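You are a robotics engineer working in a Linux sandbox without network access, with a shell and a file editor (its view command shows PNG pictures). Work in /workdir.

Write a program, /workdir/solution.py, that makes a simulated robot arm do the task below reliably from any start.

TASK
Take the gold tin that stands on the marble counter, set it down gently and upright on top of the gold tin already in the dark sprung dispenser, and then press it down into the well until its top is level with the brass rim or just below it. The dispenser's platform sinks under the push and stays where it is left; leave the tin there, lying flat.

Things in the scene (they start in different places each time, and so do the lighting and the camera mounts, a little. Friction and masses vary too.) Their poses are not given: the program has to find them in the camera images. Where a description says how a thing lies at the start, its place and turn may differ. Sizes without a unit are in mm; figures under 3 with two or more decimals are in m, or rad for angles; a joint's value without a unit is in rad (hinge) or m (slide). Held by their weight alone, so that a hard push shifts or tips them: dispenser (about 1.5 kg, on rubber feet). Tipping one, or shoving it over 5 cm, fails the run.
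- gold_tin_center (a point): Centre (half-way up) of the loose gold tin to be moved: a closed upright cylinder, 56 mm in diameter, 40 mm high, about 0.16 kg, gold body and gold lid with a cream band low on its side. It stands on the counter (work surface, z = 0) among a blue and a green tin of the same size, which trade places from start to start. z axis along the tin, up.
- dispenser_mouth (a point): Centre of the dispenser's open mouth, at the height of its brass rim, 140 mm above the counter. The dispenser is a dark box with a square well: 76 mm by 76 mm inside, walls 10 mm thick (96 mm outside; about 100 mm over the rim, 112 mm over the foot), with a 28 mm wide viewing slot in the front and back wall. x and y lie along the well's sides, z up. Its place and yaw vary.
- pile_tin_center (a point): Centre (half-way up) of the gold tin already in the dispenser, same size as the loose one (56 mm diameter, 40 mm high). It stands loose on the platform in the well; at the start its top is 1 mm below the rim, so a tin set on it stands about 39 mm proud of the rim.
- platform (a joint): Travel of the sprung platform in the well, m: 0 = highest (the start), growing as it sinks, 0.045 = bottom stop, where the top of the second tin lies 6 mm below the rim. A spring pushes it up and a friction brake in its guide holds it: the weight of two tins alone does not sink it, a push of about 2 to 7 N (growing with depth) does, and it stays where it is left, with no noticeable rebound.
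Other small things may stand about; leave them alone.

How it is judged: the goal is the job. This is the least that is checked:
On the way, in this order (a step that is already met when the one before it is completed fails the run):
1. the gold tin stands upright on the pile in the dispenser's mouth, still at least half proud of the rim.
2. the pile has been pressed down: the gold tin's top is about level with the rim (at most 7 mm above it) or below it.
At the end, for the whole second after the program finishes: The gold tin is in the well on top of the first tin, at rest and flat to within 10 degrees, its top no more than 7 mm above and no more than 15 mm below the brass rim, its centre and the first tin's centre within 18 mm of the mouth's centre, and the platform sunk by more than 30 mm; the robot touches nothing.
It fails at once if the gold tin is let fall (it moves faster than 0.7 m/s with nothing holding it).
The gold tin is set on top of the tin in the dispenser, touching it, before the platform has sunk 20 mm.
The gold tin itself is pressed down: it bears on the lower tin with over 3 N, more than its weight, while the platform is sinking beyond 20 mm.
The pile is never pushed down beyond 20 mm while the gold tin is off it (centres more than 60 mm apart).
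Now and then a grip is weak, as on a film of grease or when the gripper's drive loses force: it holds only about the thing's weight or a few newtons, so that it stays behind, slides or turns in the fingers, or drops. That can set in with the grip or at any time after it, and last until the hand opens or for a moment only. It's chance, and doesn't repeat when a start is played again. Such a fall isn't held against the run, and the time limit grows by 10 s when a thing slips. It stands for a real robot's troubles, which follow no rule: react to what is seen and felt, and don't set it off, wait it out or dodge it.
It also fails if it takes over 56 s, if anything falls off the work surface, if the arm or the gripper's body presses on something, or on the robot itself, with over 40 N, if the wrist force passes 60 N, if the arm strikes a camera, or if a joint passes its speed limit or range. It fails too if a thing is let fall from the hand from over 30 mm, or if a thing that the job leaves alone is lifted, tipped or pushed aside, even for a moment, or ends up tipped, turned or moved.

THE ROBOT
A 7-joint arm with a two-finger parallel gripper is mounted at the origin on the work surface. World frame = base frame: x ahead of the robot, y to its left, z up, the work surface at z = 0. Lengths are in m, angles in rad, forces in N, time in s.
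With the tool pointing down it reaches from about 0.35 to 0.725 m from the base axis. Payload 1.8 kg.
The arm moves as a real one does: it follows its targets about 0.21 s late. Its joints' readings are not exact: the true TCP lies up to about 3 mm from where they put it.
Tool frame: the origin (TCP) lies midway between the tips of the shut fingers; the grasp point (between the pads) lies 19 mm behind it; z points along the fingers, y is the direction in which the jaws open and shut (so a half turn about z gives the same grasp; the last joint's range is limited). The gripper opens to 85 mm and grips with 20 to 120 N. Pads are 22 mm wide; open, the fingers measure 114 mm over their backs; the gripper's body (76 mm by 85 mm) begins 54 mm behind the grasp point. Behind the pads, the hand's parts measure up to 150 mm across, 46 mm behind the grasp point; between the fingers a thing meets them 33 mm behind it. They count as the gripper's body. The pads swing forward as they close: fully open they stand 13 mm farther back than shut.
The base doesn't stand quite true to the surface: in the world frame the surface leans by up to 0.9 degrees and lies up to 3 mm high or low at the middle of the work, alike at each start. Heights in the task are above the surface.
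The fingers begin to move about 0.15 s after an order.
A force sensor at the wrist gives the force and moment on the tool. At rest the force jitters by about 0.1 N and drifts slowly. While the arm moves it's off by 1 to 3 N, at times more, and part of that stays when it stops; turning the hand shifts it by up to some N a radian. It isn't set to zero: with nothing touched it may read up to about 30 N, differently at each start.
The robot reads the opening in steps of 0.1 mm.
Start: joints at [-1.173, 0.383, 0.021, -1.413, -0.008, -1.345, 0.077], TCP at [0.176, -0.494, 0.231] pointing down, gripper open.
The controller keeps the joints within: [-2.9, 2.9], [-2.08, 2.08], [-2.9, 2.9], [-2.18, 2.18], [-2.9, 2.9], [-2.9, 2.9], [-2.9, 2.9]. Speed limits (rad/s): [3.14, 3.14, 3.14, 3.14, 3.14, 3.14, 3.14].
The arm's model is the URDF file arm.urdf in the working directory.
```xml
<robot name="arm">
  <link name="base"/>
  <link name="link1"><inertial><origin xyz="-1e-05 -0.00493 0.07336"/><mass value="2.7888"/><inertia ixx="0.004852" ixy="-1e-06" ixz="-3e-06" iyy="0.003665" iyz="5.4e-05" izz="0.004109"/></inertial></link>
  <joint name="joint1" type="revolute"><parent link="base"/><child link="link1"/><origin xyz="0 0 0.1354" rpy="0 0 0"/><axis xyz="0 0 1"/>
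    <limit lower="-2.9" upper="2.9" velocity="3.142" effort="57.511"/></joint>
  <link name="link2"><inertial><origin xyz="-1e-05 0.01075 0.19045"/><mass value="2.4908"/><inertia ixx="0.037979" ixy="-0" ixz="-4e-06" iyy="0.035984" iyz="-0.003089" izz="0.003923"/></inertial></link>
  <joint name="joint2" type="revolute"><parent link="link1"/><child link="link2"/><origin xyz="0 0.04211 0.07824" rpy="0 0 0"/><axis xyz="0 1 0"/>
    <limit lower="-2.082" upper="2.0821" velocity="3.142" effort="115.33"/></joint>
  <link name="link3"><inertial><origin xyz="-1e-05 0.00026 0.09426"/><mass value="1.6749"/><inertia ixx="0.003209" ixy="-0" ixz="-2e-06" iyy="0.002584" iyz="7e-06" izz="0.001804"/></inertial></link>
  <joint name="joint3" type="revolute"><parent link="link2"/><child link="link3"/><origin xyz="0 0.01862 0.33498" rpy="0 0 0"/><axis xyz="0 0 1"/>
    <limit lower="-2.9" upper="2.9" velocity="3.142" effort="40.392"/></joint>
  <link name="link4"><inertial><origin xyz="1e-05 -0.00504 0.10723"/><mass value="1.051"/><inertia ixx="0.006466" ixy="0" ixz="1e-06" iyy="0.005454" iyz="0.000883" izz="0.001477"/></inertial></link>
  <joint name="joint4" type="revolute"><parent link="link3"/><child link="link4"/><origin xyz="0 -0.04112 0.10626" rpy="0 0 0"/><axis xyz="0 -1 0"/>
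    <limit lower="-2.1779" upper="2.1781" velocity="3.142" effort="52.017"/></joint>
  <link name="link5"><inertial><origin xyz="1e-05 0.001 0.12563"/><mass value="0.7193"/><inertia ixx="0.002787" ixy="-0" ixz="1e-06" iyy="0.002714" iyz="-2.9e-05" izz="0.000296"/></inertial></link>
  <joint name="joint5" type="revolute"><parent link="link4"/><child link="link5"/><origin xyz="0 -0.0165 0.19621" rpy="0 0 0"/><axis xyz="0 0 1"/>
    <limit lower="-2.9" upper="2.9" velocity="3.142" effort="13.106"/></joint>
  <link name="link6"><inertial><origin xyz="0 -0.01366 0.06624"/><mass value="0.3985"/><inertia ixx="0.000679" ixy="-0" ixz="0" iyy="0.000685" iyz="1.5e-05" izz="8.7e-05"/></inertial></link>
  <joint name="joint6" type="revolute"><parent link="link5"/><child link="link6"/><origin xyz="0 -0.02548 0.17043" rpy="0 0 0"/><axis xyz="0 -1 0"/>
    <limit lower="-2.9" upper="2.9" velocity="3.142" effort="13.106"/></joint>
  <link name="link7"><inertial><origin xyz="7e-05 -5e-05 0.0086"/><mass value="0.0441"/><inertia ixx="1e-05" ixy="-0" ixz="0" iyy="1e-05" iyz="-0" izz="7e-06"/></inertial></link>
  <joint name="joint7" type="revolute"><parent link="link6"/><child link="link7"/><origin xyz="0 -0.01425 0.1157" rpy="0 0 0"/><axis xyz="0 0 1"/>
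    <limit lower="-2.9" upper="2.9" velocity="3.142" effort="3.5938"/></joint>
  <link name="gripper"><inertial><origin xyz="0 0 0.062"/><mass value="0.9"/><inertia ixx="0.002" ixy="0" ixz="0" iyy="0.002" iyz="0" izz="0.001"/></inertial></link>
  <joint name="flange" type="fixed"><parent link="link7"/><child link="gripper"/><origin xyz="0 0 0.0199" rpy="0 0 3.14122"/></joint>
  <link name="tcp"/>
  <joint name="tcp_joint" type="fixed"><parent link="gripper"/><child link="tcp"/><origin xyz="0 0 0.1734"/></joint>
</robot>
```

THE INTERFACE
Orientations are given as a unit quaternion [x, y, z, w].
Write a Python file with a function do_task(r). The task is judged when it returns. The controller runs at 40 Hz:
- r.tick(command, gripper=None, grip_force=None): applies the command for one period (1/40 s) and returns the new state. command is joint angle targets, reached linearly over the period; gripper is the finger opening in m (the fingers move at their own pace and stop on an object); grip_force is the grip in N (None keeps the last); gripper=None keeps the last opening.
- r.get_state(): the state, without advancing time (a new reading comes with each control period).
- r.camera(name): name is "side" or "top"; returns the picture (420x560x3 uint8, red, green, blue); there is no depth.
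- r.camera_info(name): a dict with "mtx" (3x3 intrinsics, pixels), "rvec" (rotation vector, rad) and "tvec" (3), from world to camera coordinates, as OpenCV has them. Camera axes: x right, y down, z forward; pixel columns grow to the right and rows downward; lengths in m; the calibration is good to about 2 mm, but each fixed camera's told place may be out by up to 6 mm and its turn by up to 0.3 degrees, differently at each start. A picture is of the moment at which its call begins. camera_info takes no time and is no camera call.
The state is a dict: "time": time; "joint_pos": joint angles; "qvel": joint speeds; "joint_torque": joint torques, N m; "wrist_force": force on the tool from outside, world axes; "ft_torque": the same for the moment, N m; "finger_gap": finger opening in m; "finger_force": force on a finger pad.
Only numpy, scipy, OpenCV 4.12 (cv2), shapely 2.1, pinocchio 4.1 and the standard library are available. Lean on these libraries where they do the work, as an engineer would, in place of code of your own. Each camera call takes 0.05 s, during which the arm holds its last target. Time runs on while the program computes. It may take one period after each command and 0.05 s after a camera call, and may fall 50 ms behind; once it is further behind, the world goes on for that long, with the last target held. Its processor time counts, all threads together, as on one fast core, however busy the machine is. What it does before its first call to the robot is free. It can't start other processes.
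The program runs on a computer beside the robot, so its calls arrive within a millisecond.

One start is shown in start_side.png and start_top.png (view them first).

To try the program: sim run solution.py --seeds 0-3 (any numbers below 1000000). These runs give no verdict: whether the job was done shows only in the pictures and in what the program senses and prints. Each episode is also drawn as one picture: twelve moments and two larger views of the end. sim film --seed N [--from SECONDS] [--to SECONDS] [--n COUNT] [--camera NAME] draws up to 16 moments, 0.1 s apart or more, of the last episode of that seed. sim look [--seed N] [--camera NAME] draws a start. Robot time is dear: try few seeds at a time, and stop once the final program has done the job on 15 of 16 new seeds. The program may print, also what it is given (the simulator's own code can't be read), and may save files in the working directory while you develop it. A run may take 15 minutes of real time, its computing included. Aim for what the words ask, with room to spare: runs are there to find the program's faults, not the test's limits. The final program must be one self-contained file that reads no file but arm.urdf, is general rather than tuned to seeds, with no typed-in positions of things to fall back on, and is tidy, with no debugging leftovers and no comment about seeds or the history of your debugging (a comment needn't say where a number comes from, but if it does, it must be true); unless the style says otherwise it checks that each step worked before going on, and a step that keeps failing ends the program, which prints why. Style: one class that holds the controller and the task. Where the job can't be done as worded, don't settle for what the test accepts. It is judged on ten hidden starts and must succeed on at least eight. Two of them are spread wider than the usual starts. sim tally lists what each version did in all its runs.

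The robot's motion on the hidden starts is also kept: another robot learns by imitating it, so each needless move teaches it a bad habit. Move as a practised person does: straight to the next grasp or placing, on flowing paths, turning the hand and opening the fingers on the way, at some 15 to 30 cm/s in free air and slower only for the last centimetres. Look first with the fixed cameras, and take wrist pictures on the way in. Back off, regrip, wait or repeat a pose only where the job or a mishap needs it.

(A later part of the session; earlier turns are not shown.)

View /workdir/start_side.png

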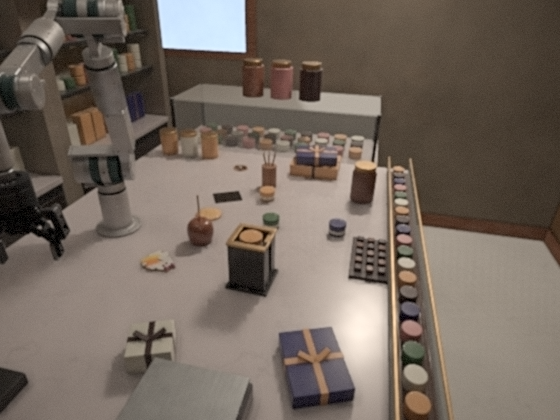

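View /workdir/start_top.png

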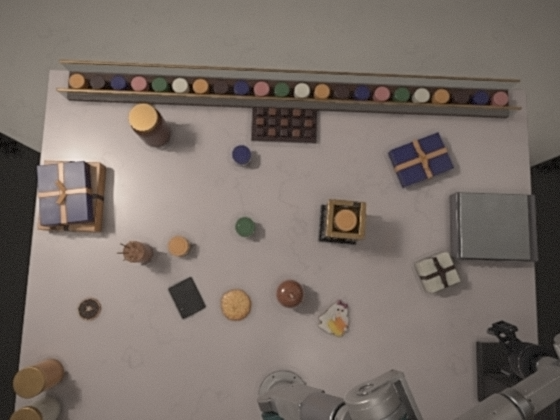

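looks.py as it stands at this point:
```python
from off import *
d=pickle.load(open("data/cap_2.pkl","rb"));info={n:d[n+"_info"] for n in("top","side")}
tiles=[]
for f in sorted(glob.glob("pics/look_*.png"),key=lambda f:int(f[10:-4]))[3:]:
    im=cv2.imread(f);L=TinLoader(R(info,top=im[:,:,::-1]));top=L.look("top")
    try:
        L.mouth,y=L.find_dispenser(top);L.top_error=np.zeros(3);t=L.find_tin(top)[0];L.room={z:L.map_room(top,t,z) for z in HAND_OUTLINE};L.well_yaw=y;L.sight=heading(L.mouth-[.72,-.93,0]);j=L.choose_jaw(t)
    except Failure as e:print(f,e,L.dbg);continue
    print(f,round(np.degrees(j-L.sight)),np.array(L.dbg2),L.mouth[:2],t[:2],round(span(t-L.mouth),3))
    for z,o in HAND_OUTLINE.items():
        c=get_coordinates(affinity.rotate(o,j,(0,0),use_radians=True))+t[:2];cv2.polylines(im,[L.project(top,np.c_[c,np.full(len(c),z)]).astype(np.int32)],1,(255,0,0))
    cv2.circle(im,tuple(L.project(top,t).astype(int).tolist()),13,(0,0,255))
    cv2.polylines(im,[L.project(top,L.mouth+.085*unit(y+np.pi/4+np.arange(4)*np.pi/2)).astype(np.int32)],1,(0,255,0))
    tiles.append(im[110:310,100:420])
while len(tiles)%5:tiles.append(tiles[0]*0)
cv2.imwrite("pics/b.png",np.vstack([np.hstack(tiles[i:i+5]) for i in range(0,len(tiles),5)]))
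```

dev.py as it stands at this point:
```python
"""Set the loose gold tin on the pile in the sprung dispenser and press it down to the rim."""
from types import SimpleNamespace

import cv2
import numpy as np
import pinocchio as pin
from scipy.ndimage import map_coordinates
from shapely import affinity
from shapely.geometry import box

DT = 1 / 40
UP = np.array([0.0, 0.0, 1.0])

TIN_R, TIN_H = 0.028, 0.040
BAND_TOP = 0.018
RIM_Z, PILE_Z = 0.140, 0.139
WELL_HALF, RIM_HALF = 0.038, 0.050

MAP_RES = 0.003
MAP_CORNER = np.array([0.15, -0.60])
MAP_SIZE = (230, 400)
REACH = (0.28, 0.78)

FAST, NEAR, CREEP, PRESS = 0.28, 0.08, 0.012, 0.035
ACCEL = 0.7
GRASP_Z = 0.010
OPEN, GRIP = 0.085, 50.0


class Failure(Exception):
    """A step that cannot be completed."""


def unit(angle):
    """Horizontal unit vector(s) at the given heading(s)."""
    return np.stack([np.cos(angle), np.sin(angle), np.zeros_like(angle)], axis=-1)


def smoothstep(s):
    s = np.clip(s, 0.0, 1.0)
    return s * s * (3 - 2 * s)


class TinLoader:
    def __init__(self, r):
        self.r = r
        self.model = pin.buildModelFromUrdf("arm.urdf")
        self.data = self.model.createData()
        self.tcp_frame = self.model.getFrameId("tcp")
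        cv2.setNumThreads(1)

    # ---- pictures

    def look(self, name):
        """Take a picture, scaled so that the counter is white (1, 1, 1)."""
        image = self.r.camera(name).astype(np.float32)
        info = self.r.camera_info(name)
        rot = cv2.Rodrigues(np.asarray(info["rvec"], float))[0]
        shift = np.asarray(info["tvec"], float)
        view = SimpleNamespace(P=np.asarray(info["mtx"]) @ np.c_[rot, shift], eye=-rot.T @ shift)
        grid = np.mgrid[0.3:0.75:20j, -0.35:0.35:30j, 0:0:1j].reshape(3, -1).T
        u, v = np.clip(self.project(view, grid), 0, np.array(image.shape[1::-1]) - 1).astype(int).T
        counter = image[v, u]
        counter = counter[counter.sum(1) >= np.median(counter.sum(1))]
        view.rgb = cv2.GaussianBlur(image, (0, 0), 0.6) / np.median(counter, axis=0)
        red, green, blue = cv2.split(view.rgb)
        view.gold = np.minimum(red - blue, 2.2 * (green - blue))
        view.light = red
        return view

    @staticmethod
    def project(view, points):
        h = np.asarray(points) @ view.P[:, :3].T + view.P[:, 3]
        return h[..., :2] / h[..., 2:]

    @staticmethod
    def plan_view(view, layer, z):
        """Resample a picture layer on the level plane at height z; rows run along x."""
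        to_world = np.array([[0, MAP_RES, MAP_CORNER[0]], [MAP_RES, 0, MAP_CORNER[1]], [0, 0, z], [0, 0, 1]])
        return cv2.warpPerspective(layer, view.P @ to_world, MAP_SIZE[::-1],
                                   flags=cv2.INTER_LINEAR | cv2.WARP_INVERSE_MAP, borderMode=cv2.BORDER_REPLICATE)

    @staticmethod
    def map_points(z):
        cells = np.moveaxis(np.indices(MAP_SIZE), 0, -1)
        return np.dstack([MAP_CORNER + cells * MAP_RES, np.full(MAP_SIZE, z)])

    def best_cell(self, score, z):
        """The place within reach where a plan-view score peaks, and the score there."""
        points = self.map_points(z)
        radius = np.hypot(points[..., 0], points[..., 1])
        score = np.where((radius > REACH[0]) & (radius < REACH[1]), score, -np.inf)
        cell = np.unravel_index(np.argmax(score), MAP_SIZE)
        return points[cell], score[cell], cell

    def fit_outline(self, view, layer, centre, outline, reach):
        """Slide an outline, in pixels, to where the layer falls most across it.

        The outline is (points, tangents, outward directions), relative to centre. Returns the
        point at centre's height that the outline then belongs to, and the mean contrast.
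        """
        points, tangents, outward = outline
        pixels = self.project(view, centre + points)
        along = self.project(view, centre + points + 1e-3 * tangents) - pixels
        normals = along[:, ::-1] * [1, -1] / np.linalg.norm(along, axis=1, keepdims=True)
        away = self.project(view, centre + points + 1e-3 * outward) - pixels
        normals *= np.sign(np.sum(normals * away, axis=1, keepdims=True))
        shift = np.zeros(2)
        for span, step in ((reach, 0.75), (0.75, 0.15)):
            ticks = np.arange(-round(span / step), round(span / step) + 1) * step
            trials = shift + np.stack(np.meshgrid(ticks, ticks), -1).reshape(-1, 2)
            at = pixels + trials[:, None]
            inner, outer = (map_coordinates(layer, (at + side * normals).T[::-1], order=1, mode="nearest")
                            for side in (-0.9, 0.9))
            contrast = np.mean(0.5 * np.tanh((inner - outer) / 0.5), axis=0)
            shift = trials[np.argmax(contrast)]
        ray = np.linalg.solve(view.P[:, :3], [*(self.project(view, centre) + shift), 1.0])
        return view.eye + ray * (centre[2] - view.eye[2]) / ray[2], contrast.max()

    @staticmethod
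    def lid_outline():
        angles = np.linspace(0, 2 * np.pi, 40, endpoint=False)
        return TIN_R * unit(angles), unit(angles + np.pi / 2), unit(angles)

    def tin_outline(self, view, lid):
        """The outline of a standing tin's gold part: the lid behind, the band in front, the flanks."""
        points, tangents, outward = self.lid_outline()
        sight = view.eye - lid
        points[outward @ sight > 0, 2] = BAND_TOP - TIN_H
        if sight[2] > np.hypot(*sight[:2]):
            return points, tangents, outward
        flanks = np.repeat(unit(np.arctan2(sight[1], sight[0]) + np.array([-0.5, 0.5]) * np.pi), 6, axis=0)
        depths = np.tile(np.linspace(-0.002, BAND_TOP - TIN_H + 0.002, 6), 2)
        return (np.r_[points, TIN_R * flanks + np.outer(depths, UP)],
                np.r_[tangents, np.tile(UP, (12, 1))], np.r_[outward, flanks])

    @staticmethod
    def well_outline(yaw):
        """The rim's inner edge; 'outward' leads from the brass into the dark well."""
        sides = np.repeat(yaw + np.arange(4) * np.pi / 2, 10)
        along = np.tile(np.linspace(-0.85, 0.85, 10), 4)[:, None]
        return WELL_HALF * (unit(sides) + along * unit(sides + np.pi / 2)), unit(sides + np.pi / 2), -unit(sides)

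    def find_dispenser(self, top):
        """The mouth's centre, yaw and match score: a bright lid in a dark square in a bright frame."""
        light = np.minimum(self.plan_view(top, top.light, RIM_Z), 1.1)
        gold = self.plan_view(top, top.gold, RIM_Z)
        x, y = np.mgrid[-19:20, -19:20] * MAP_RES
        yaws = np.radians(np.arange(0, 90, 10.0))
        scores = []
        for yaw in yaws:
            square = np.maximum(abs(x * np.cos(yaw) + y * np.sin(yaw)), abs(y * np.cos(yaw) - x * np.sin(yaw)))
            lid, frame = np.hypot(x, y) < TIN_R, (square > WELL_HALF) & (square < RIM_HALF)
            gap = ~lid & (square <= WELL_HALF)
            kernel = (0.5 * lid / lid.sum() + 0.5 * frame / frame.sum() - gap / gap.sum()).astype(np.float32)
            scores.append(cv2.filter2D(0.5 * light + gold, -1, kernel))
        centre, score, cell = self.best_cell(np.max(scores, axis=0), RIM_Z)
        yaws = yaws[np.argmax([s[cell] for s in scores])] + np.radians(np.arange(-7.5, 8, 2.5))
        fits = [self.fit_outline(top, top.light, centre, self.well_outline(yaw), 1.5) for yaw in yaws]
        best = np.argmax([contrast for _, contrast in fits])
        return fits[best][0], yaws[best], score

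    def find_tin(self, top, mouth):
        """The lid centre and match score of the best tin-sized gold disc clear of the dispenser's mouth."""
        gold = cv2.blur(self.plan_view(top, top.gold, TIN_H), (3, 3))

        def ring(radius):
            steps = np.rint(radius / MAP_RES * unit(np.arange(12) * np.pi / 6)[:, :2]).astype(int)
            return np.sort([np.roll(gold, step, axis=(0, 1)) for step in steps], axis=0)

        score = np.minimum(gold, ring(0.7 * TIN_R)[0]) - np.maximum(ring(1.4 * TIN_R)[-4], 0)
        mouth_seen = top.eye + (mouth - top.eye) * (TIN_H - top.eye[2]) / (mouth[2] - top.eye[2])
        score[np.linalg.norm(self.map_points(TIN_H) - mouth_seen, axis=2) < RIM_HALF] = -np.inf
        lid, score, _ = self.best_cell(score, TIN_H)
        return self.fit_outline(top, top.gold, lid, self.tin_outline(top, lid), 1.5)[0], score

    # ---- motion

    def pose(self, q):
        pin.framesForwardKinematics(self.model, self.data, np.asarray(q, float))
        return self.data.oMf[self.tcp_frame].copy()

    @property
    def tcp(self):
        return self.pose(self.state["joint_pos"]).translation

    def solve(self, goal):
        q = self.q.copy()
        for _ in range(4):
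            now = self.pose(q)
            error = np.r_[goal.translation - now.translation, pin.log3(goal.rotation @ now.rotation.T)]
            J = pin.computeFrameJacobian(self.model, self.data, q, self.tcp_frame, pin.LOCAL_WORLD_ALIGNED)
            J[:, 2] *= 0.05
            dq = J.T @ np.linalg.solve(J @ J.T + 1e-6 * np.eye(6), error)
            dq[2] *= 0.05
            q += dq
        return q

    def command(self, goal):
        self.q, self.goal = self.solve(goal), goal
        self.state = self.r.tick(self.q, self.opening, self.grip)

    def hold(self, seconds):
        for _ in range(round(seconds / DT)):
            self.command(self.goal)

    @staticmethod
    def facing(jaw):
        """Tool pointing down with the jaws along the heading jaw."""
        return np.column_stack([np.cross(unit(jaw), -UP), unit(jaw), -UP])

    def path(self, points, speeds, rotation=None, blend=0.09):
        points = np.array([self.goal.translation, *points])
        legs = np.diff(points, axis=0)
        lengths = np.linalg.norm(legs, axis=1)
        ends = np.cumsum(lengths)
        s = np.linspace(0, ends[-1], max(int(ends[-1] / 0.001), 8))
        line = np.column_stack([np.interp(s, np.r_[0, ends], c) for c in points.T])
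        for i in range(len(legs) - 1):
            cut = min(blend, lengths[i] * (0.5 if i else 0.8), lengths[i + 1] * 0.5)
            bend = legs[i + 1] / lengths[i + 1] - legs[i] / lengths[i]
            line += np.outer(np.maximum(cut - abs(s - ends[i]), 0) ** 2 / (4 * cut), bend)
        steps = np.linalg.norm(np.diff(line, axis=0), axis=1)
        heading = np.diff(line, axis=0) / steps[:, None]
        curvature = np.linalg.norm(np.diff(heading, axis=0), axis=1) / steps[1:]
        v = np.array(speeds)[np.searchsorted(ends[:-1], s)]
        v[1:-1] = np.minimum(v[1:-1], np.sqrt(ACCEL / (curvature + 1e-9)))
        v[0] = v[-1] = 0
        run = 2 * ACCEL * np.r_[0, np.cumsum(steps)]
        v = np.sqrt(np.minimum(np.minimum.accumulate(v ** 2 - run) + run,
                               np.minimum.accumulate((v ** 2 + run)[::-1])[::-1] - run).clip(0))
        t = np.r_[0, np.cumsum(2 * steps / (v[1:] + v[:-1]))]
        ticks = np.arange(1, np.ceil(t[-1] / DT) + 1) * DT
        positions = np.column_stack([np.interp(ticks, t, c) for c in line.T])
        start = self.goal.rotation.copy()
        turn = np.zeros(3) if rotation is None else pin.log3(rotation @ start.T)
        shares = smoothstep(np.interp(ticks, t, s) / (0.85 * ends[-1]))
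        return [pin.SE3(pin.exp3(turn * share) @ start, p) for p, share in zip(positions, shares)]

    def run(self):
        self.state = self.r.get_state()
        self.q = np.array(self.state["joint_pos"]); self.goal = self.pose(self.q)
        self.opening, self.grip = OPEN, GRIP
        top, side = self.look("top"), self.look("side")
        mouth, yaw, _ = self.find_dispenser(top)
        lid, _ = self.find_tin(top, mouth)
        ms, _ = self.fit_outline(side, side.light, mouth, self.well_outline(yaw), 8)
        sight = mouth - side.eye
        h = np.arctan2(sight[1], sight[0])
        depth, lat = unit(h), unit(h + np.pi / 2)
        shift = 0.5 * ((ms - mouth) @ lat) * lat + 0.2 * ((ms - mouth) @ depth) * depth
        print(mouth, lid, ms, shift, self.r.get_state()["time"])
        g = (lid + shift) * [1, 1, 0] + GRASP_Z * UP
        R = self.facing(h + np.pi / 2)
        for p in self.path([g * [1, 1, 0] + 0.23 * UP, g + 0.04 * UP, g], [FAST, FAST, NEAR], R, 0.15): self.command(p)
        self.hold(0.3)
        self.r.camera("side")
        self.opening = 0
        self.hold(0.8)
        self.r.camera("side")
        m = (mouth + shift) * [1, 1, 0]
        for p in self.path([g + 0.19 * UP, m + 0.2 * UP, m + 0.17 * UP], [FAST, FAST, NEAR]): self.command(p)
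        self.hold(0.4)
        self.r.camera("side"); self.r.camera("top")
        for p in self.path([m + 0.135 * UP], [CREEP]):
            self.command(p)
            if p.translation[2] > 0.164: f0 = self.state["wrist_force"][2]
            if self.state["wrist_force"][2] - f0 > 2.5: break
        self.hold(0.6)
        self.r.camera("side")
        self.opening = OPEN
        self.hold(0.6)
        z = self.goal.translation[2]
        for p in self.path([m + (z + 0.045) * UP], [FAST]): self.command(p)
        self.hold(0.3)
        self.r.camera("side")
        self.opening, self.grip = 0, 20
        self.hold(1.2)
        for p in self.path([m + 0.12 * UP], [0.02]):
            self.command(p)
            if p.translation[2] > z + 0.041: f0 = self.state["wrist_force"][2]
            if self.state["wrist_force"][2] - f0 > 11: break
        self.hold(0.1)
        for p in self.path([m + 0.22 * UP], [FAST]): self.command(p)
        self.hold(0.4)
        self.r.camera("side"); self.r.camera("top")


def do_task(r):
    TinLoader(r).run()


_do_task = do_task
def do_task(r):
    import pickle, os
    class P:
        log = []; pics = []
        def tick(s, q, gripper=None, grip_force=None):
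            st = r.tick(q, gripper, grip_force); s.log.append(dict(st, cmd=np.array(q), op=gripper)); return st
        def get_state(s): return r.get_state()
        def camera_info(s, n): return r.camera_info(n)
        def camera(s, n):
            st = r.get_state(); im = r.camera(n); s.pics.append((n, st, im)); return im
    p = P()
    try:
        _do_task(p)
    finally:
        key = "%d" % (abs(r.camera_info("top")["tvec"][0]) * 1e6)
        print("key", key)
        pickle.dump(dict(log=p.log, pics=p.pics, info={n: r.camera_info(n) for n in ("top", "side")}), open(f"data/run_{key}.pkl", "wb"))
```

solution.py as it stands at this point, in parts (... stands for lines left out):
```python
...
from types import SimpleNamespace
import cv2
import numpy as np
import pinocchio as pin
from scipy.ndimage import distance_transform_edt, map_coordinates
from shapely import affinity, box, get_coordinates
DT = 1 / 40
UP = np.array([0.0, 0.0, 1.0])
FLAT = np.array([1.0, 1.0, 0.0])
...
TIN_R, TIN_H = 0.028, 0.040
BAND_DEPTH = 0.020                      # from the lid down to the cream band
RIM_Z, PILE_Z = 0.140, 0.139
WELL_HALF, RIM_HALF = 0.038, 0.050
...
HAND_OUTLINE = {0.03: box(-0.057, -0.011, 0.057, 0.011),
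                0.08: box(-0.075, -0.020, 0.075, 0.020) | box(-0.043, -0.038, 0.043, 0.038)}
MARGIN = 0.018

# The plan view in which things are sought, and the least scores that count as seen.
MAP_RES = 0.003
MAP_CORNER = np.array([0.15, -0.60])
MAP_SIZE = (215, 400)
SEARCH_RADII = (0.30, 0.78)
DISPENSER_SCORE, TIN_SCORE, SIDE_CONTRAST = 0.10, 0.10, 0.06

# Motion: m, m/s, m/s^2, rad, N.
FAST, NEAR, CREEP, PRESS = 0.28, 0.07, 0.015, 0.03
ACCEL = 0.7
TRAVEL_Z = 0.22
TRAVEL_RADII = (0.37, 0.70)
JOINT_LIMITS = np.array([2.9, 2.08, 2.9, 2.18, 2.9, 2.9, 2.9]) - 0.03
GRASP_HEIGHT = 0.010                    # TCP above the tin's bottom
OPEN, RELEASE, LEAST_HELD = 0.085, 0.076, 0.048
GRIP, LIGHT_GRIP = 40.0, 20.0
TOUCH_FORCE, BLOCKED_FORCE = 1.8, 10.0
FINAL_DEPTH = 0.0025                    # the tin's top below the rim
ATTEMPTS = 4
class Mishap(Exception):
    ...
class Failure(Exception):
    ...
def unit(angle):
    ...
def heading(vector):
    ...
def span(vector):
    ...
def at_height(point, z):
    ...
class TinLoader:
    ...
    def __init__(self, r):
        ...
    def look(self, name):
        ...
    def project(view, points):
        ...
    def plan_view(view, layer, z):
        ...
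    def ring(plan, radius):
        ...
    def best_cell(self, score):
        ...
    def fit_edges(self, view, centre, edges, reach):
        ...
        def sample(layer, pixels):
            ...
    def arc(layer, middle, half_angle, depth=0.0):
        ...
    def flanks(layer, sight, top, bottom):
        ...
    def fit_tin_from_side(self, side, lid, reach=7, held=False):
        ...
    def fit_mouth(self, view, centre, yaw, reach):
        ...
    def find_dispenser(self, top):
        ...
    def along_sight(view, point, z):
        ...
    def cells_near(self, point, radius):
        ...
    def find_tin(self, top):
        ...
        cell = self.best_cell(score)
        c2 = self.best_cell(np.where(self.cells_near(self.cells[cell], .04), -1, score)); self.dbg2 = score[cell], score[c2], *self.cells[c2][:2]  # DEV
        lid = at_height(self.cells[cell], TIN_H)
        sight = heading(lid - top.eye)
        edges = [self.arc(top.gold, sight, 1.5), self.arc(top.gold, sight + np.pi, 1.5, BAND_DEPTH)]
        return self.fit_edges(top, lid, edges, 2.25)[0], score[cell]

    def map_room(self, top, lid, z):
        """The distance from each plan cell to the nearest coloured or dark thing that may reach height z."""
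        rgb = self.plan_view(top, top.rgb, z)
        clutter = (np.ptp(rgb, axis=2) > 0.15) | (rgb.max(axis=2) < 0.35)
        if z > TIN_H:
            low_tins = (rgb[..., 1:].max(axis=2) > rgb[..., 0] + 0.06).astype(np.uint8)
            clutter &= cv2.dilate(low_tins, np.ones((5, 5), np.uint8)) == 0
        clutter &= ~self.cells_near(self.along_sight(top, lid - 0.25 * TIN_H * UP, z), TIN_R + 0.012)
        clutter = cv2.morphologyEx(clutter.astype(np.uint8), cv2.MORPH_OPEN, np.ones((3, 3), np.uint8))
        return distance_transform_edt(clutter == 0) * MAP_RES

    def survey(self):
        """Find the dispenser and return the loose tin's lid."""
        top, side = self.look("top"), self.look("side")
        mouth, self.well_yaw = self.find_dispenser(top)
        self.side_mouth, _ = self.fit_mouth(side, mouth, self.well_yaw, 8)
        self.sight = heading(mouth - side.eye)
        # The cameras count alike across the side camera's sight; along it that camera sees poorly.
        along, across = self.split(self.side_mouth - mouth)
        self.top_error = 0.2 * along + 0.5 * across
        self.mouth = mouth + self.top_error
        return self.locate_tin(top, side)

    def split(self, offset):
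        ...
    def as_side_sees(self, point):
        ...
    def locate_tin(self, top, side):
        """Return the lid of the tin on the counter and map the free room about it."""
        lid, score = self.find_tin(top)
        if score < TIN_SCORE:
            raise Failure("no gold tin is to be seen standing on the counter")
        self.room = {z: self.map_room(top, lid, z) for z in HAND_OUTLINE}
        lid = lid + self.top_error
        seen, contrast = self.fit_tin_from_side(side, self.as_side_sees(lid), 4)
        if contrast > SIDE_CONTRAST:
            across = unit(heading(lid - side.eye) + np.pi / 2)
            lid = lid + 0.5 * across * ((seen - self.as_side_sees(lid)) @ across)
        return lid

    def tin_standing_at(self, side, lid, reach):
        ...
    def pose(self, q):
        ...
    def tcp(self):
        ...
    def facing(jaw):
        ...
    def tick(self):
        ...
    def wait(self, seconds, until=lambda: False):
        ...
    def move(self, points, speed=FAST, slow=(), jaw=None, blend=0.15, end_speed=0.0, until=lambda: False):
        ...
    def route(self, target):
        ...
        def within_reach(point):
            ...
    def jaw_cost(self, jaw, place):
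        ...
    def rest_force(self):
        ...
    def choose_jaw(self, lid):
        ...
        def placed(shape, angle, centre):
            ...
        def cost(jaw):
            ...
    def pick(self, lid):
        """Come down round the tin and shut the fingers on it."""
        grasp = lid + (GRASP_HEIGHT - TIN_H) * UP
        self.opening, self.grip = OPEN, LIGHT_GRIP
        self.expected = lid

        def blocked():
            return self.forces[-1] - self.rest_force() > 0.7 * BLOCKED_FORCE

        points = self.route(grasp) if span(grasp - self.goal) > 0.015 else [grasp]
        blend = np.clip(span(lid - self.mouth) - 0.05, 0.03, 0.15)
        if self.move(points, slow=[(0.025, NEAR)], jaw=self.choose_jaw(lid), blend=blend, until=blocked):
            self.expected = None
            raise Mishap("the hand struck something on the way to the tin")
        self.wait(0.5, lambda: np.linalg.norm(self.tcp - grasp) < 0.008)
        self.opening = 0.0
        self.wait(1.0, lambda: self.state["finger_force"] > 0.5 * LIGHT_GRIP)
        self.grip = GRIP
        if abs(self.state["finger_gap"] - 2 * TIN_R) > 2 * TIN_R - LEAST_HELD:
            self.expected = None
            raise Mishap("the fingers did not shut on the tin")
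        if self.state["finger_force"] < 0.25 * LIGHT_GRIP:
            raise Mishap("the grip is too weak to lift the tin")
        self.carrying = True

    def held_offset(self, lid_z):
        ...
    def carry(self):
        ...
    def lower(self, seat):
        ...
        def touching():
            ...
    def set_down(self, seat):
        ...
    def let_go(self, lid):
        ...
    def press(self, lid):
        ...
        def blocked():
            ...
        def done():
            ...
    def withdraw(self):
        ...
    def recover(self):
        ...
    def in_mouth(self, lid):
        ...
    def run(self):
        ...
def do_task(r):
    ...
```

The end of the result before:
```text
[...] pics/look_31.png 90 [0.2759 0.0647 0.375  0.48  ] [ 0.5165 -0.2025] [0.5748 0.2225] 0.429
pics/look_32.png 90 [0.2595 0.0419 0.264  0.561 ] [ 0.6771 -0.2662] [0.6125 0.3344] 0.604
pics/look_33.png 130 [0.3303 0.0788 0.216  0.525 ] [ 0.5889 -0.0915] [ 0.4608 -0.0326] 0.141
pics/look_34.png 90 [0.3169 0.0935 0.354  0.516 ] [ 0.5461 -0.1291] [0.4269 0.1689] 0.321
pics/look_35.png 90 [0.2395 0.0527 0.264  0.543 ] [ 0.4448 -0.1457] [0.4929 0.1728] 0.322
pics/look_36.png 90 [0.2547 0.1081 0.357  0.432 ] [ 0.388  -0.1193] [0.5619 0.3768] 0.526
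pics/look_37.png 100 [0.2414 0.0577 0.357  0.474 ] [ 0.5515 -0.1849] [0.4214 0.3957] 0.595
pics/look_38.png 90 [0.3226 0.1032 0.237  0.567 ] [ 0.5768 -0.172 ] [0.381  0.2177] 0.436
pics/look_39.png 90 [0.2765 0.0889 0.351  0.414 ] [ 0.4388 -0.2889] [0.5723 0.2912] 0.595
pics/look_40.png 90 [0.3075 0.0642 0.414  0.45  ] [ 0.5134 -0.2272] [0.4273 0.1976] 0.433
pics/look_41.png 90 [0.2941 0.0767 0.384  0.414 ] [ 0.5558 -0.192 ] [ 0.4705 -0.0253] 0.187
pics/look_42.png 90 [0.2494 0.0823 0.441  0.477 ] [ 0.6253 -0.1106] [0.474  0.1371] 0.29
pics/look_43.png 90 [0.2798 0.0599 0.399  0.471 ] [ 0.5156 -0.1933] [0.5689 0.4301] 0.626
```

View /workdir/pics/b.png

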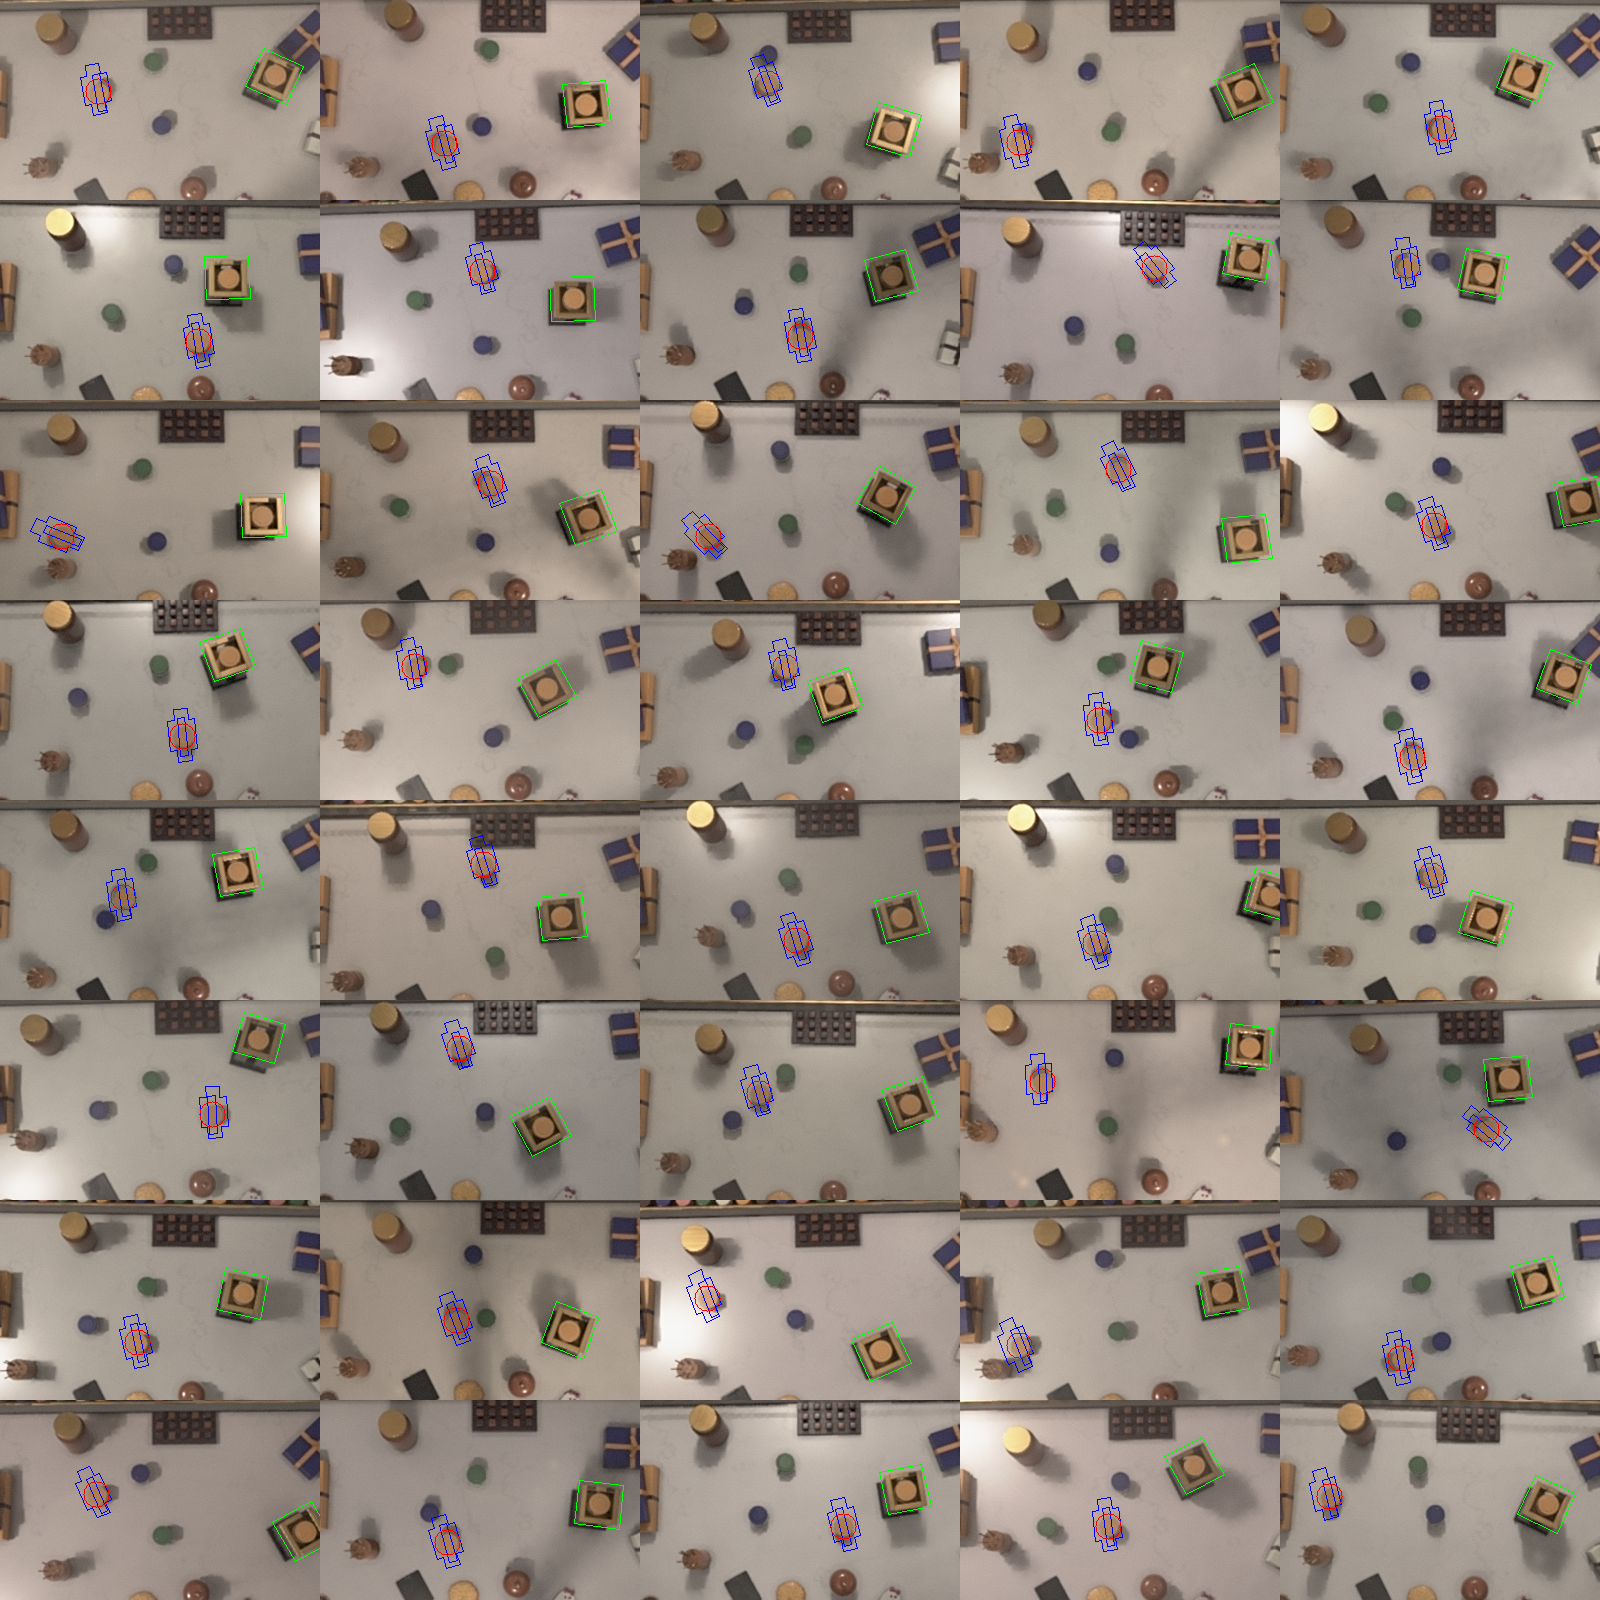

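```bash
cd /workdir; sed -i 's/clutter = (np.ptp(rgb, axis=2) > 0.15) | (rgb.max(axis=2) < 0.35)/clutter = (rgb.min(axis=2) < 0.86 * rgb.max(axis=2)) | (rgb.max(axis=2) < 0.5)/; s/rgb\[..., 0\] + 0.06/1.1 * rgb[..., 0]/; s/SIDE_CONTRAST = 0.10, 0.10, 0.06/SIDE_CONTRAST = 0.07, 0.13, 0.06/' solution.py
python - <<'E'
s=open("looks.py").read()
s=s.replace("    for z,o in HAND","""    for z,col in((.03,(0,255,255)),(.08,(255,0,255))):
        for c in cv2.findContours((L.room[z]==0).astype(np.uint8),cv2.RETR_EXTERNAL,cv2.CHAIN_APPROX_NONE)[0]:
            cv2.polylines(im,[np.rint(L.project(top,L.cells[c[:,0,1],c[:,0,0]]+z*UP)).astype(np.int32)],1,col)
    for z,o in HAND""")
open("looks.py","w").write(s)
E
python looks.py | awk '{printf "%s ",$2}'
```

View /workdir/pics/b.png

```text
90 90 110 90 90 90 120 90 170 90 140 90 120 90 90 90 90 100 90 100 90 160 90 90 90 90 90 90 90 140 90 90 90 130 90 90 90 90 90 90
```

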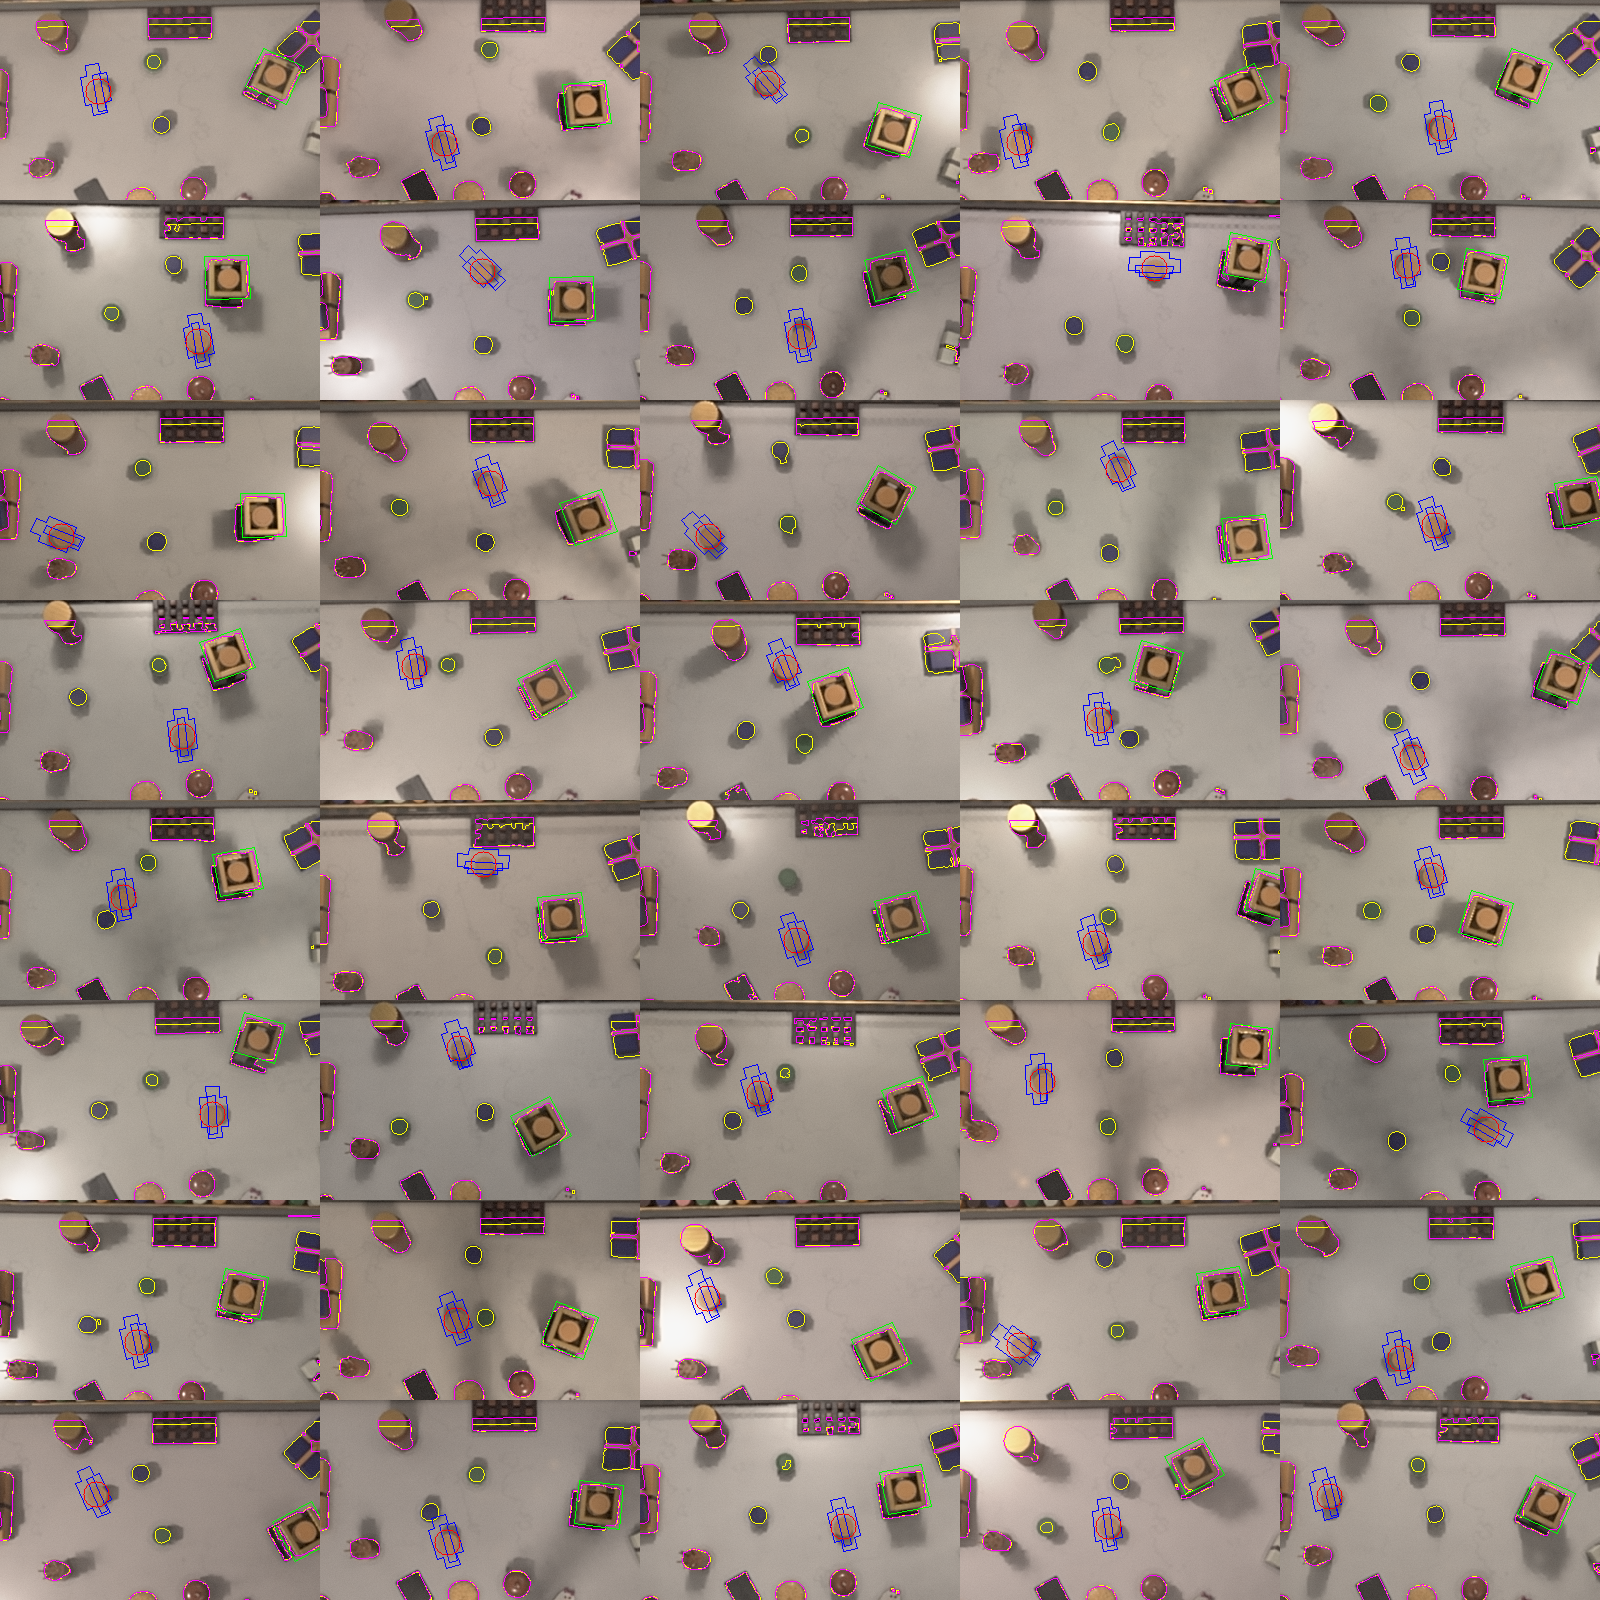

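```bash
cd /workdir; python - <<'E'
s=open("solution.py").read()
a=s.index("    def map_room(");b=s.index("    def survey")
s=s[:a]+'''    def clutter(self, view, z):
        """The plan cells at height z through which a camera sees something coloured or dark."""
        rgb = self.plan_view(view, view.rgb, z)
        high, low = rgb.max(axis=2), rgb.min(axis=2)
        return ((low < 0.86 * high) | (rgb[..., 0] < 0.94 * high) | (high < 0.5)).astype(np.uint8)

    def map_room(self, top, side, lid, z):
        """The distance from each plan cell to the nearest thing, the tin apart, that may reach height z."""
        clutter = cv2.morphologyEx(self.clutter(top, z), cv2.MORPH_OPEN, np.ones((3, 3), np.uint8))
        if z > TIN_H:
            clutter &= cv2.dilate(self.clutter(side, z), np.ones((9, 9), np.uint8))
        clutter[self.cells_near(self.along_sight(top, lid - 0.25 * TIN_H * UP, z), TIN_R + 0.012)] = 0
        return distance_transform_edt(clutter == 0) * MAP_RES

'''+s[b:]
s=s.replace("self.map_room(top, lid, z)","self.map_room(top, side, lid, z)").replace("(215, 400)","(230, 400)")
s=s.replace('''        self.opening, self.grip = OPEN, LIGHT_GRIP
''','''        self.opening, self.grip = OPEN, LIGHT_GRIP
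        print("pick", self.state["time"], lid, self.mouth, np.degrees(self.choose_jaw(lid) - self.sight))  # DEV
''')
open("solution.py","w").write(s)
E
cat > mk.sh <<'E'
(echo "import numpy; numpy.set_printoptions(precision=4,suppress=True)"; cat solution.py wrap.txt) > dev.py
E
sh mk.sh; sim run dev.py --seeds 102,110,129,121
```

```text
seed 102: ran (25.14 s, 0.47 s of it while the program computed)
  peaks (forces smoothed over 0.04 s; joint_speed as a share of its limit): {'wrist_N': 32.06, 'joint_speed': 0.23}
  printed:
    pick 0.0 [0.624  0.1968 0.04  ] [ 0.4619 -0.162   0.14  ] 110.00000000000001
    the hand struck something on the way to the tin 4.325
    pick 7.675 [0.627  0.1917 0.04  ] [ 0.4619 -0.162   0.14  ] 120.00000000000001
    the hand struck something on the way to the tin 10.8417
    pick 14.1917 [0.6236 0.1875 0.04  ] [ 0.4619 -0.162   0.14  ] 110.00000000000001
    the hand struck something on the way to the tin 17.3167
    pick 20.6667 [0.6249 0.1831 0.04  ] [ 0.4619 -0.162   0.14  ] 120.00000000000001
    the hand struck something on the way to the tin 23.8417
    stopped: it went wrong 4 times
    key 37280
seed 110: ran (14.82 s, 0.17 s of it while the program computed)
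  peaks (forces smoothed over 0.04 s; joint_speed as a share of its limit): {'wrist_N': 5.01, 'joint_speed': 0.25}
  printed:
    pick 0.0 [0.4481 0.3976 0.04  ] [ 0.4936 -0.1696  0.14  ] 150.00000000000003
    hover -0.0019914280686778954 0.0021543979191933436
    push 4.206447380719019 0.1498685680615441 [ 0.4953 -0.1688  0.1482]
    press 0.17475671300953097 0.13723321863226542 0.0030000000000000027 4.5804850525150815
    done: the tin is pressed down to the rim
    key 53362
seed 129: ran (12.26 s, 0.18 s of it while the program computed)
  peaks (forces smoothed over 0.04 s; joint_speed as a share of its limit): {'wrist_N': 6.77, 'joint_speed': 0.31}
  printed:
    pick 0.0 [ 0.4696 -0.0167  0.04  ] [ 0.5997 -0.0761  0.14  ] 139.99999999999997
    hover -0.0035371259504959106 0.0021679770113847883
    push 4.374105072230065 0.15081257039358348 [ 0.6016 -0.0748  0.1493]
    press 0.1755011209843382 0.13787747693411254 0.0030000000000000027 5.199302627414667
    done: the tin is pressed down to the rim
    key 68867
seed 121: ran (13.22 s, 0.17 s of it while the program computed)
  peaks (forces smoothed over 0.04 s; joint_speed as a share of its limit): {'wrist_N': 5.55, 'joint_speed': 0.2}
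  printed:
    pick 0.0 [0.6709 0.073  0.04  ] [ 0.4979 -0.1402  0.14  ] 120.00000000000001
    hover 0.02834558962095498 0.00513110659148692
    push 4.832308712615711 0.1488084764552316 [ 0.5039 -0.1415  0.147 ]
    press 0.17477701187578096 0.1371944282525041 0.0030000000000000027 5.714700112087963
    done: the tin is pressed down to the rim
    key 32564
seed 102 drawn, picture: /workdir/pics/film_10_102.png
seed 110 drawn, picture: /workdir/pics/film_10_110.png
seed 121 drawn, picture: /workdir/pics/film_10_121.png
seed 129 drawn, picture: /workdir/pics/film_10_129.png
4 run
```

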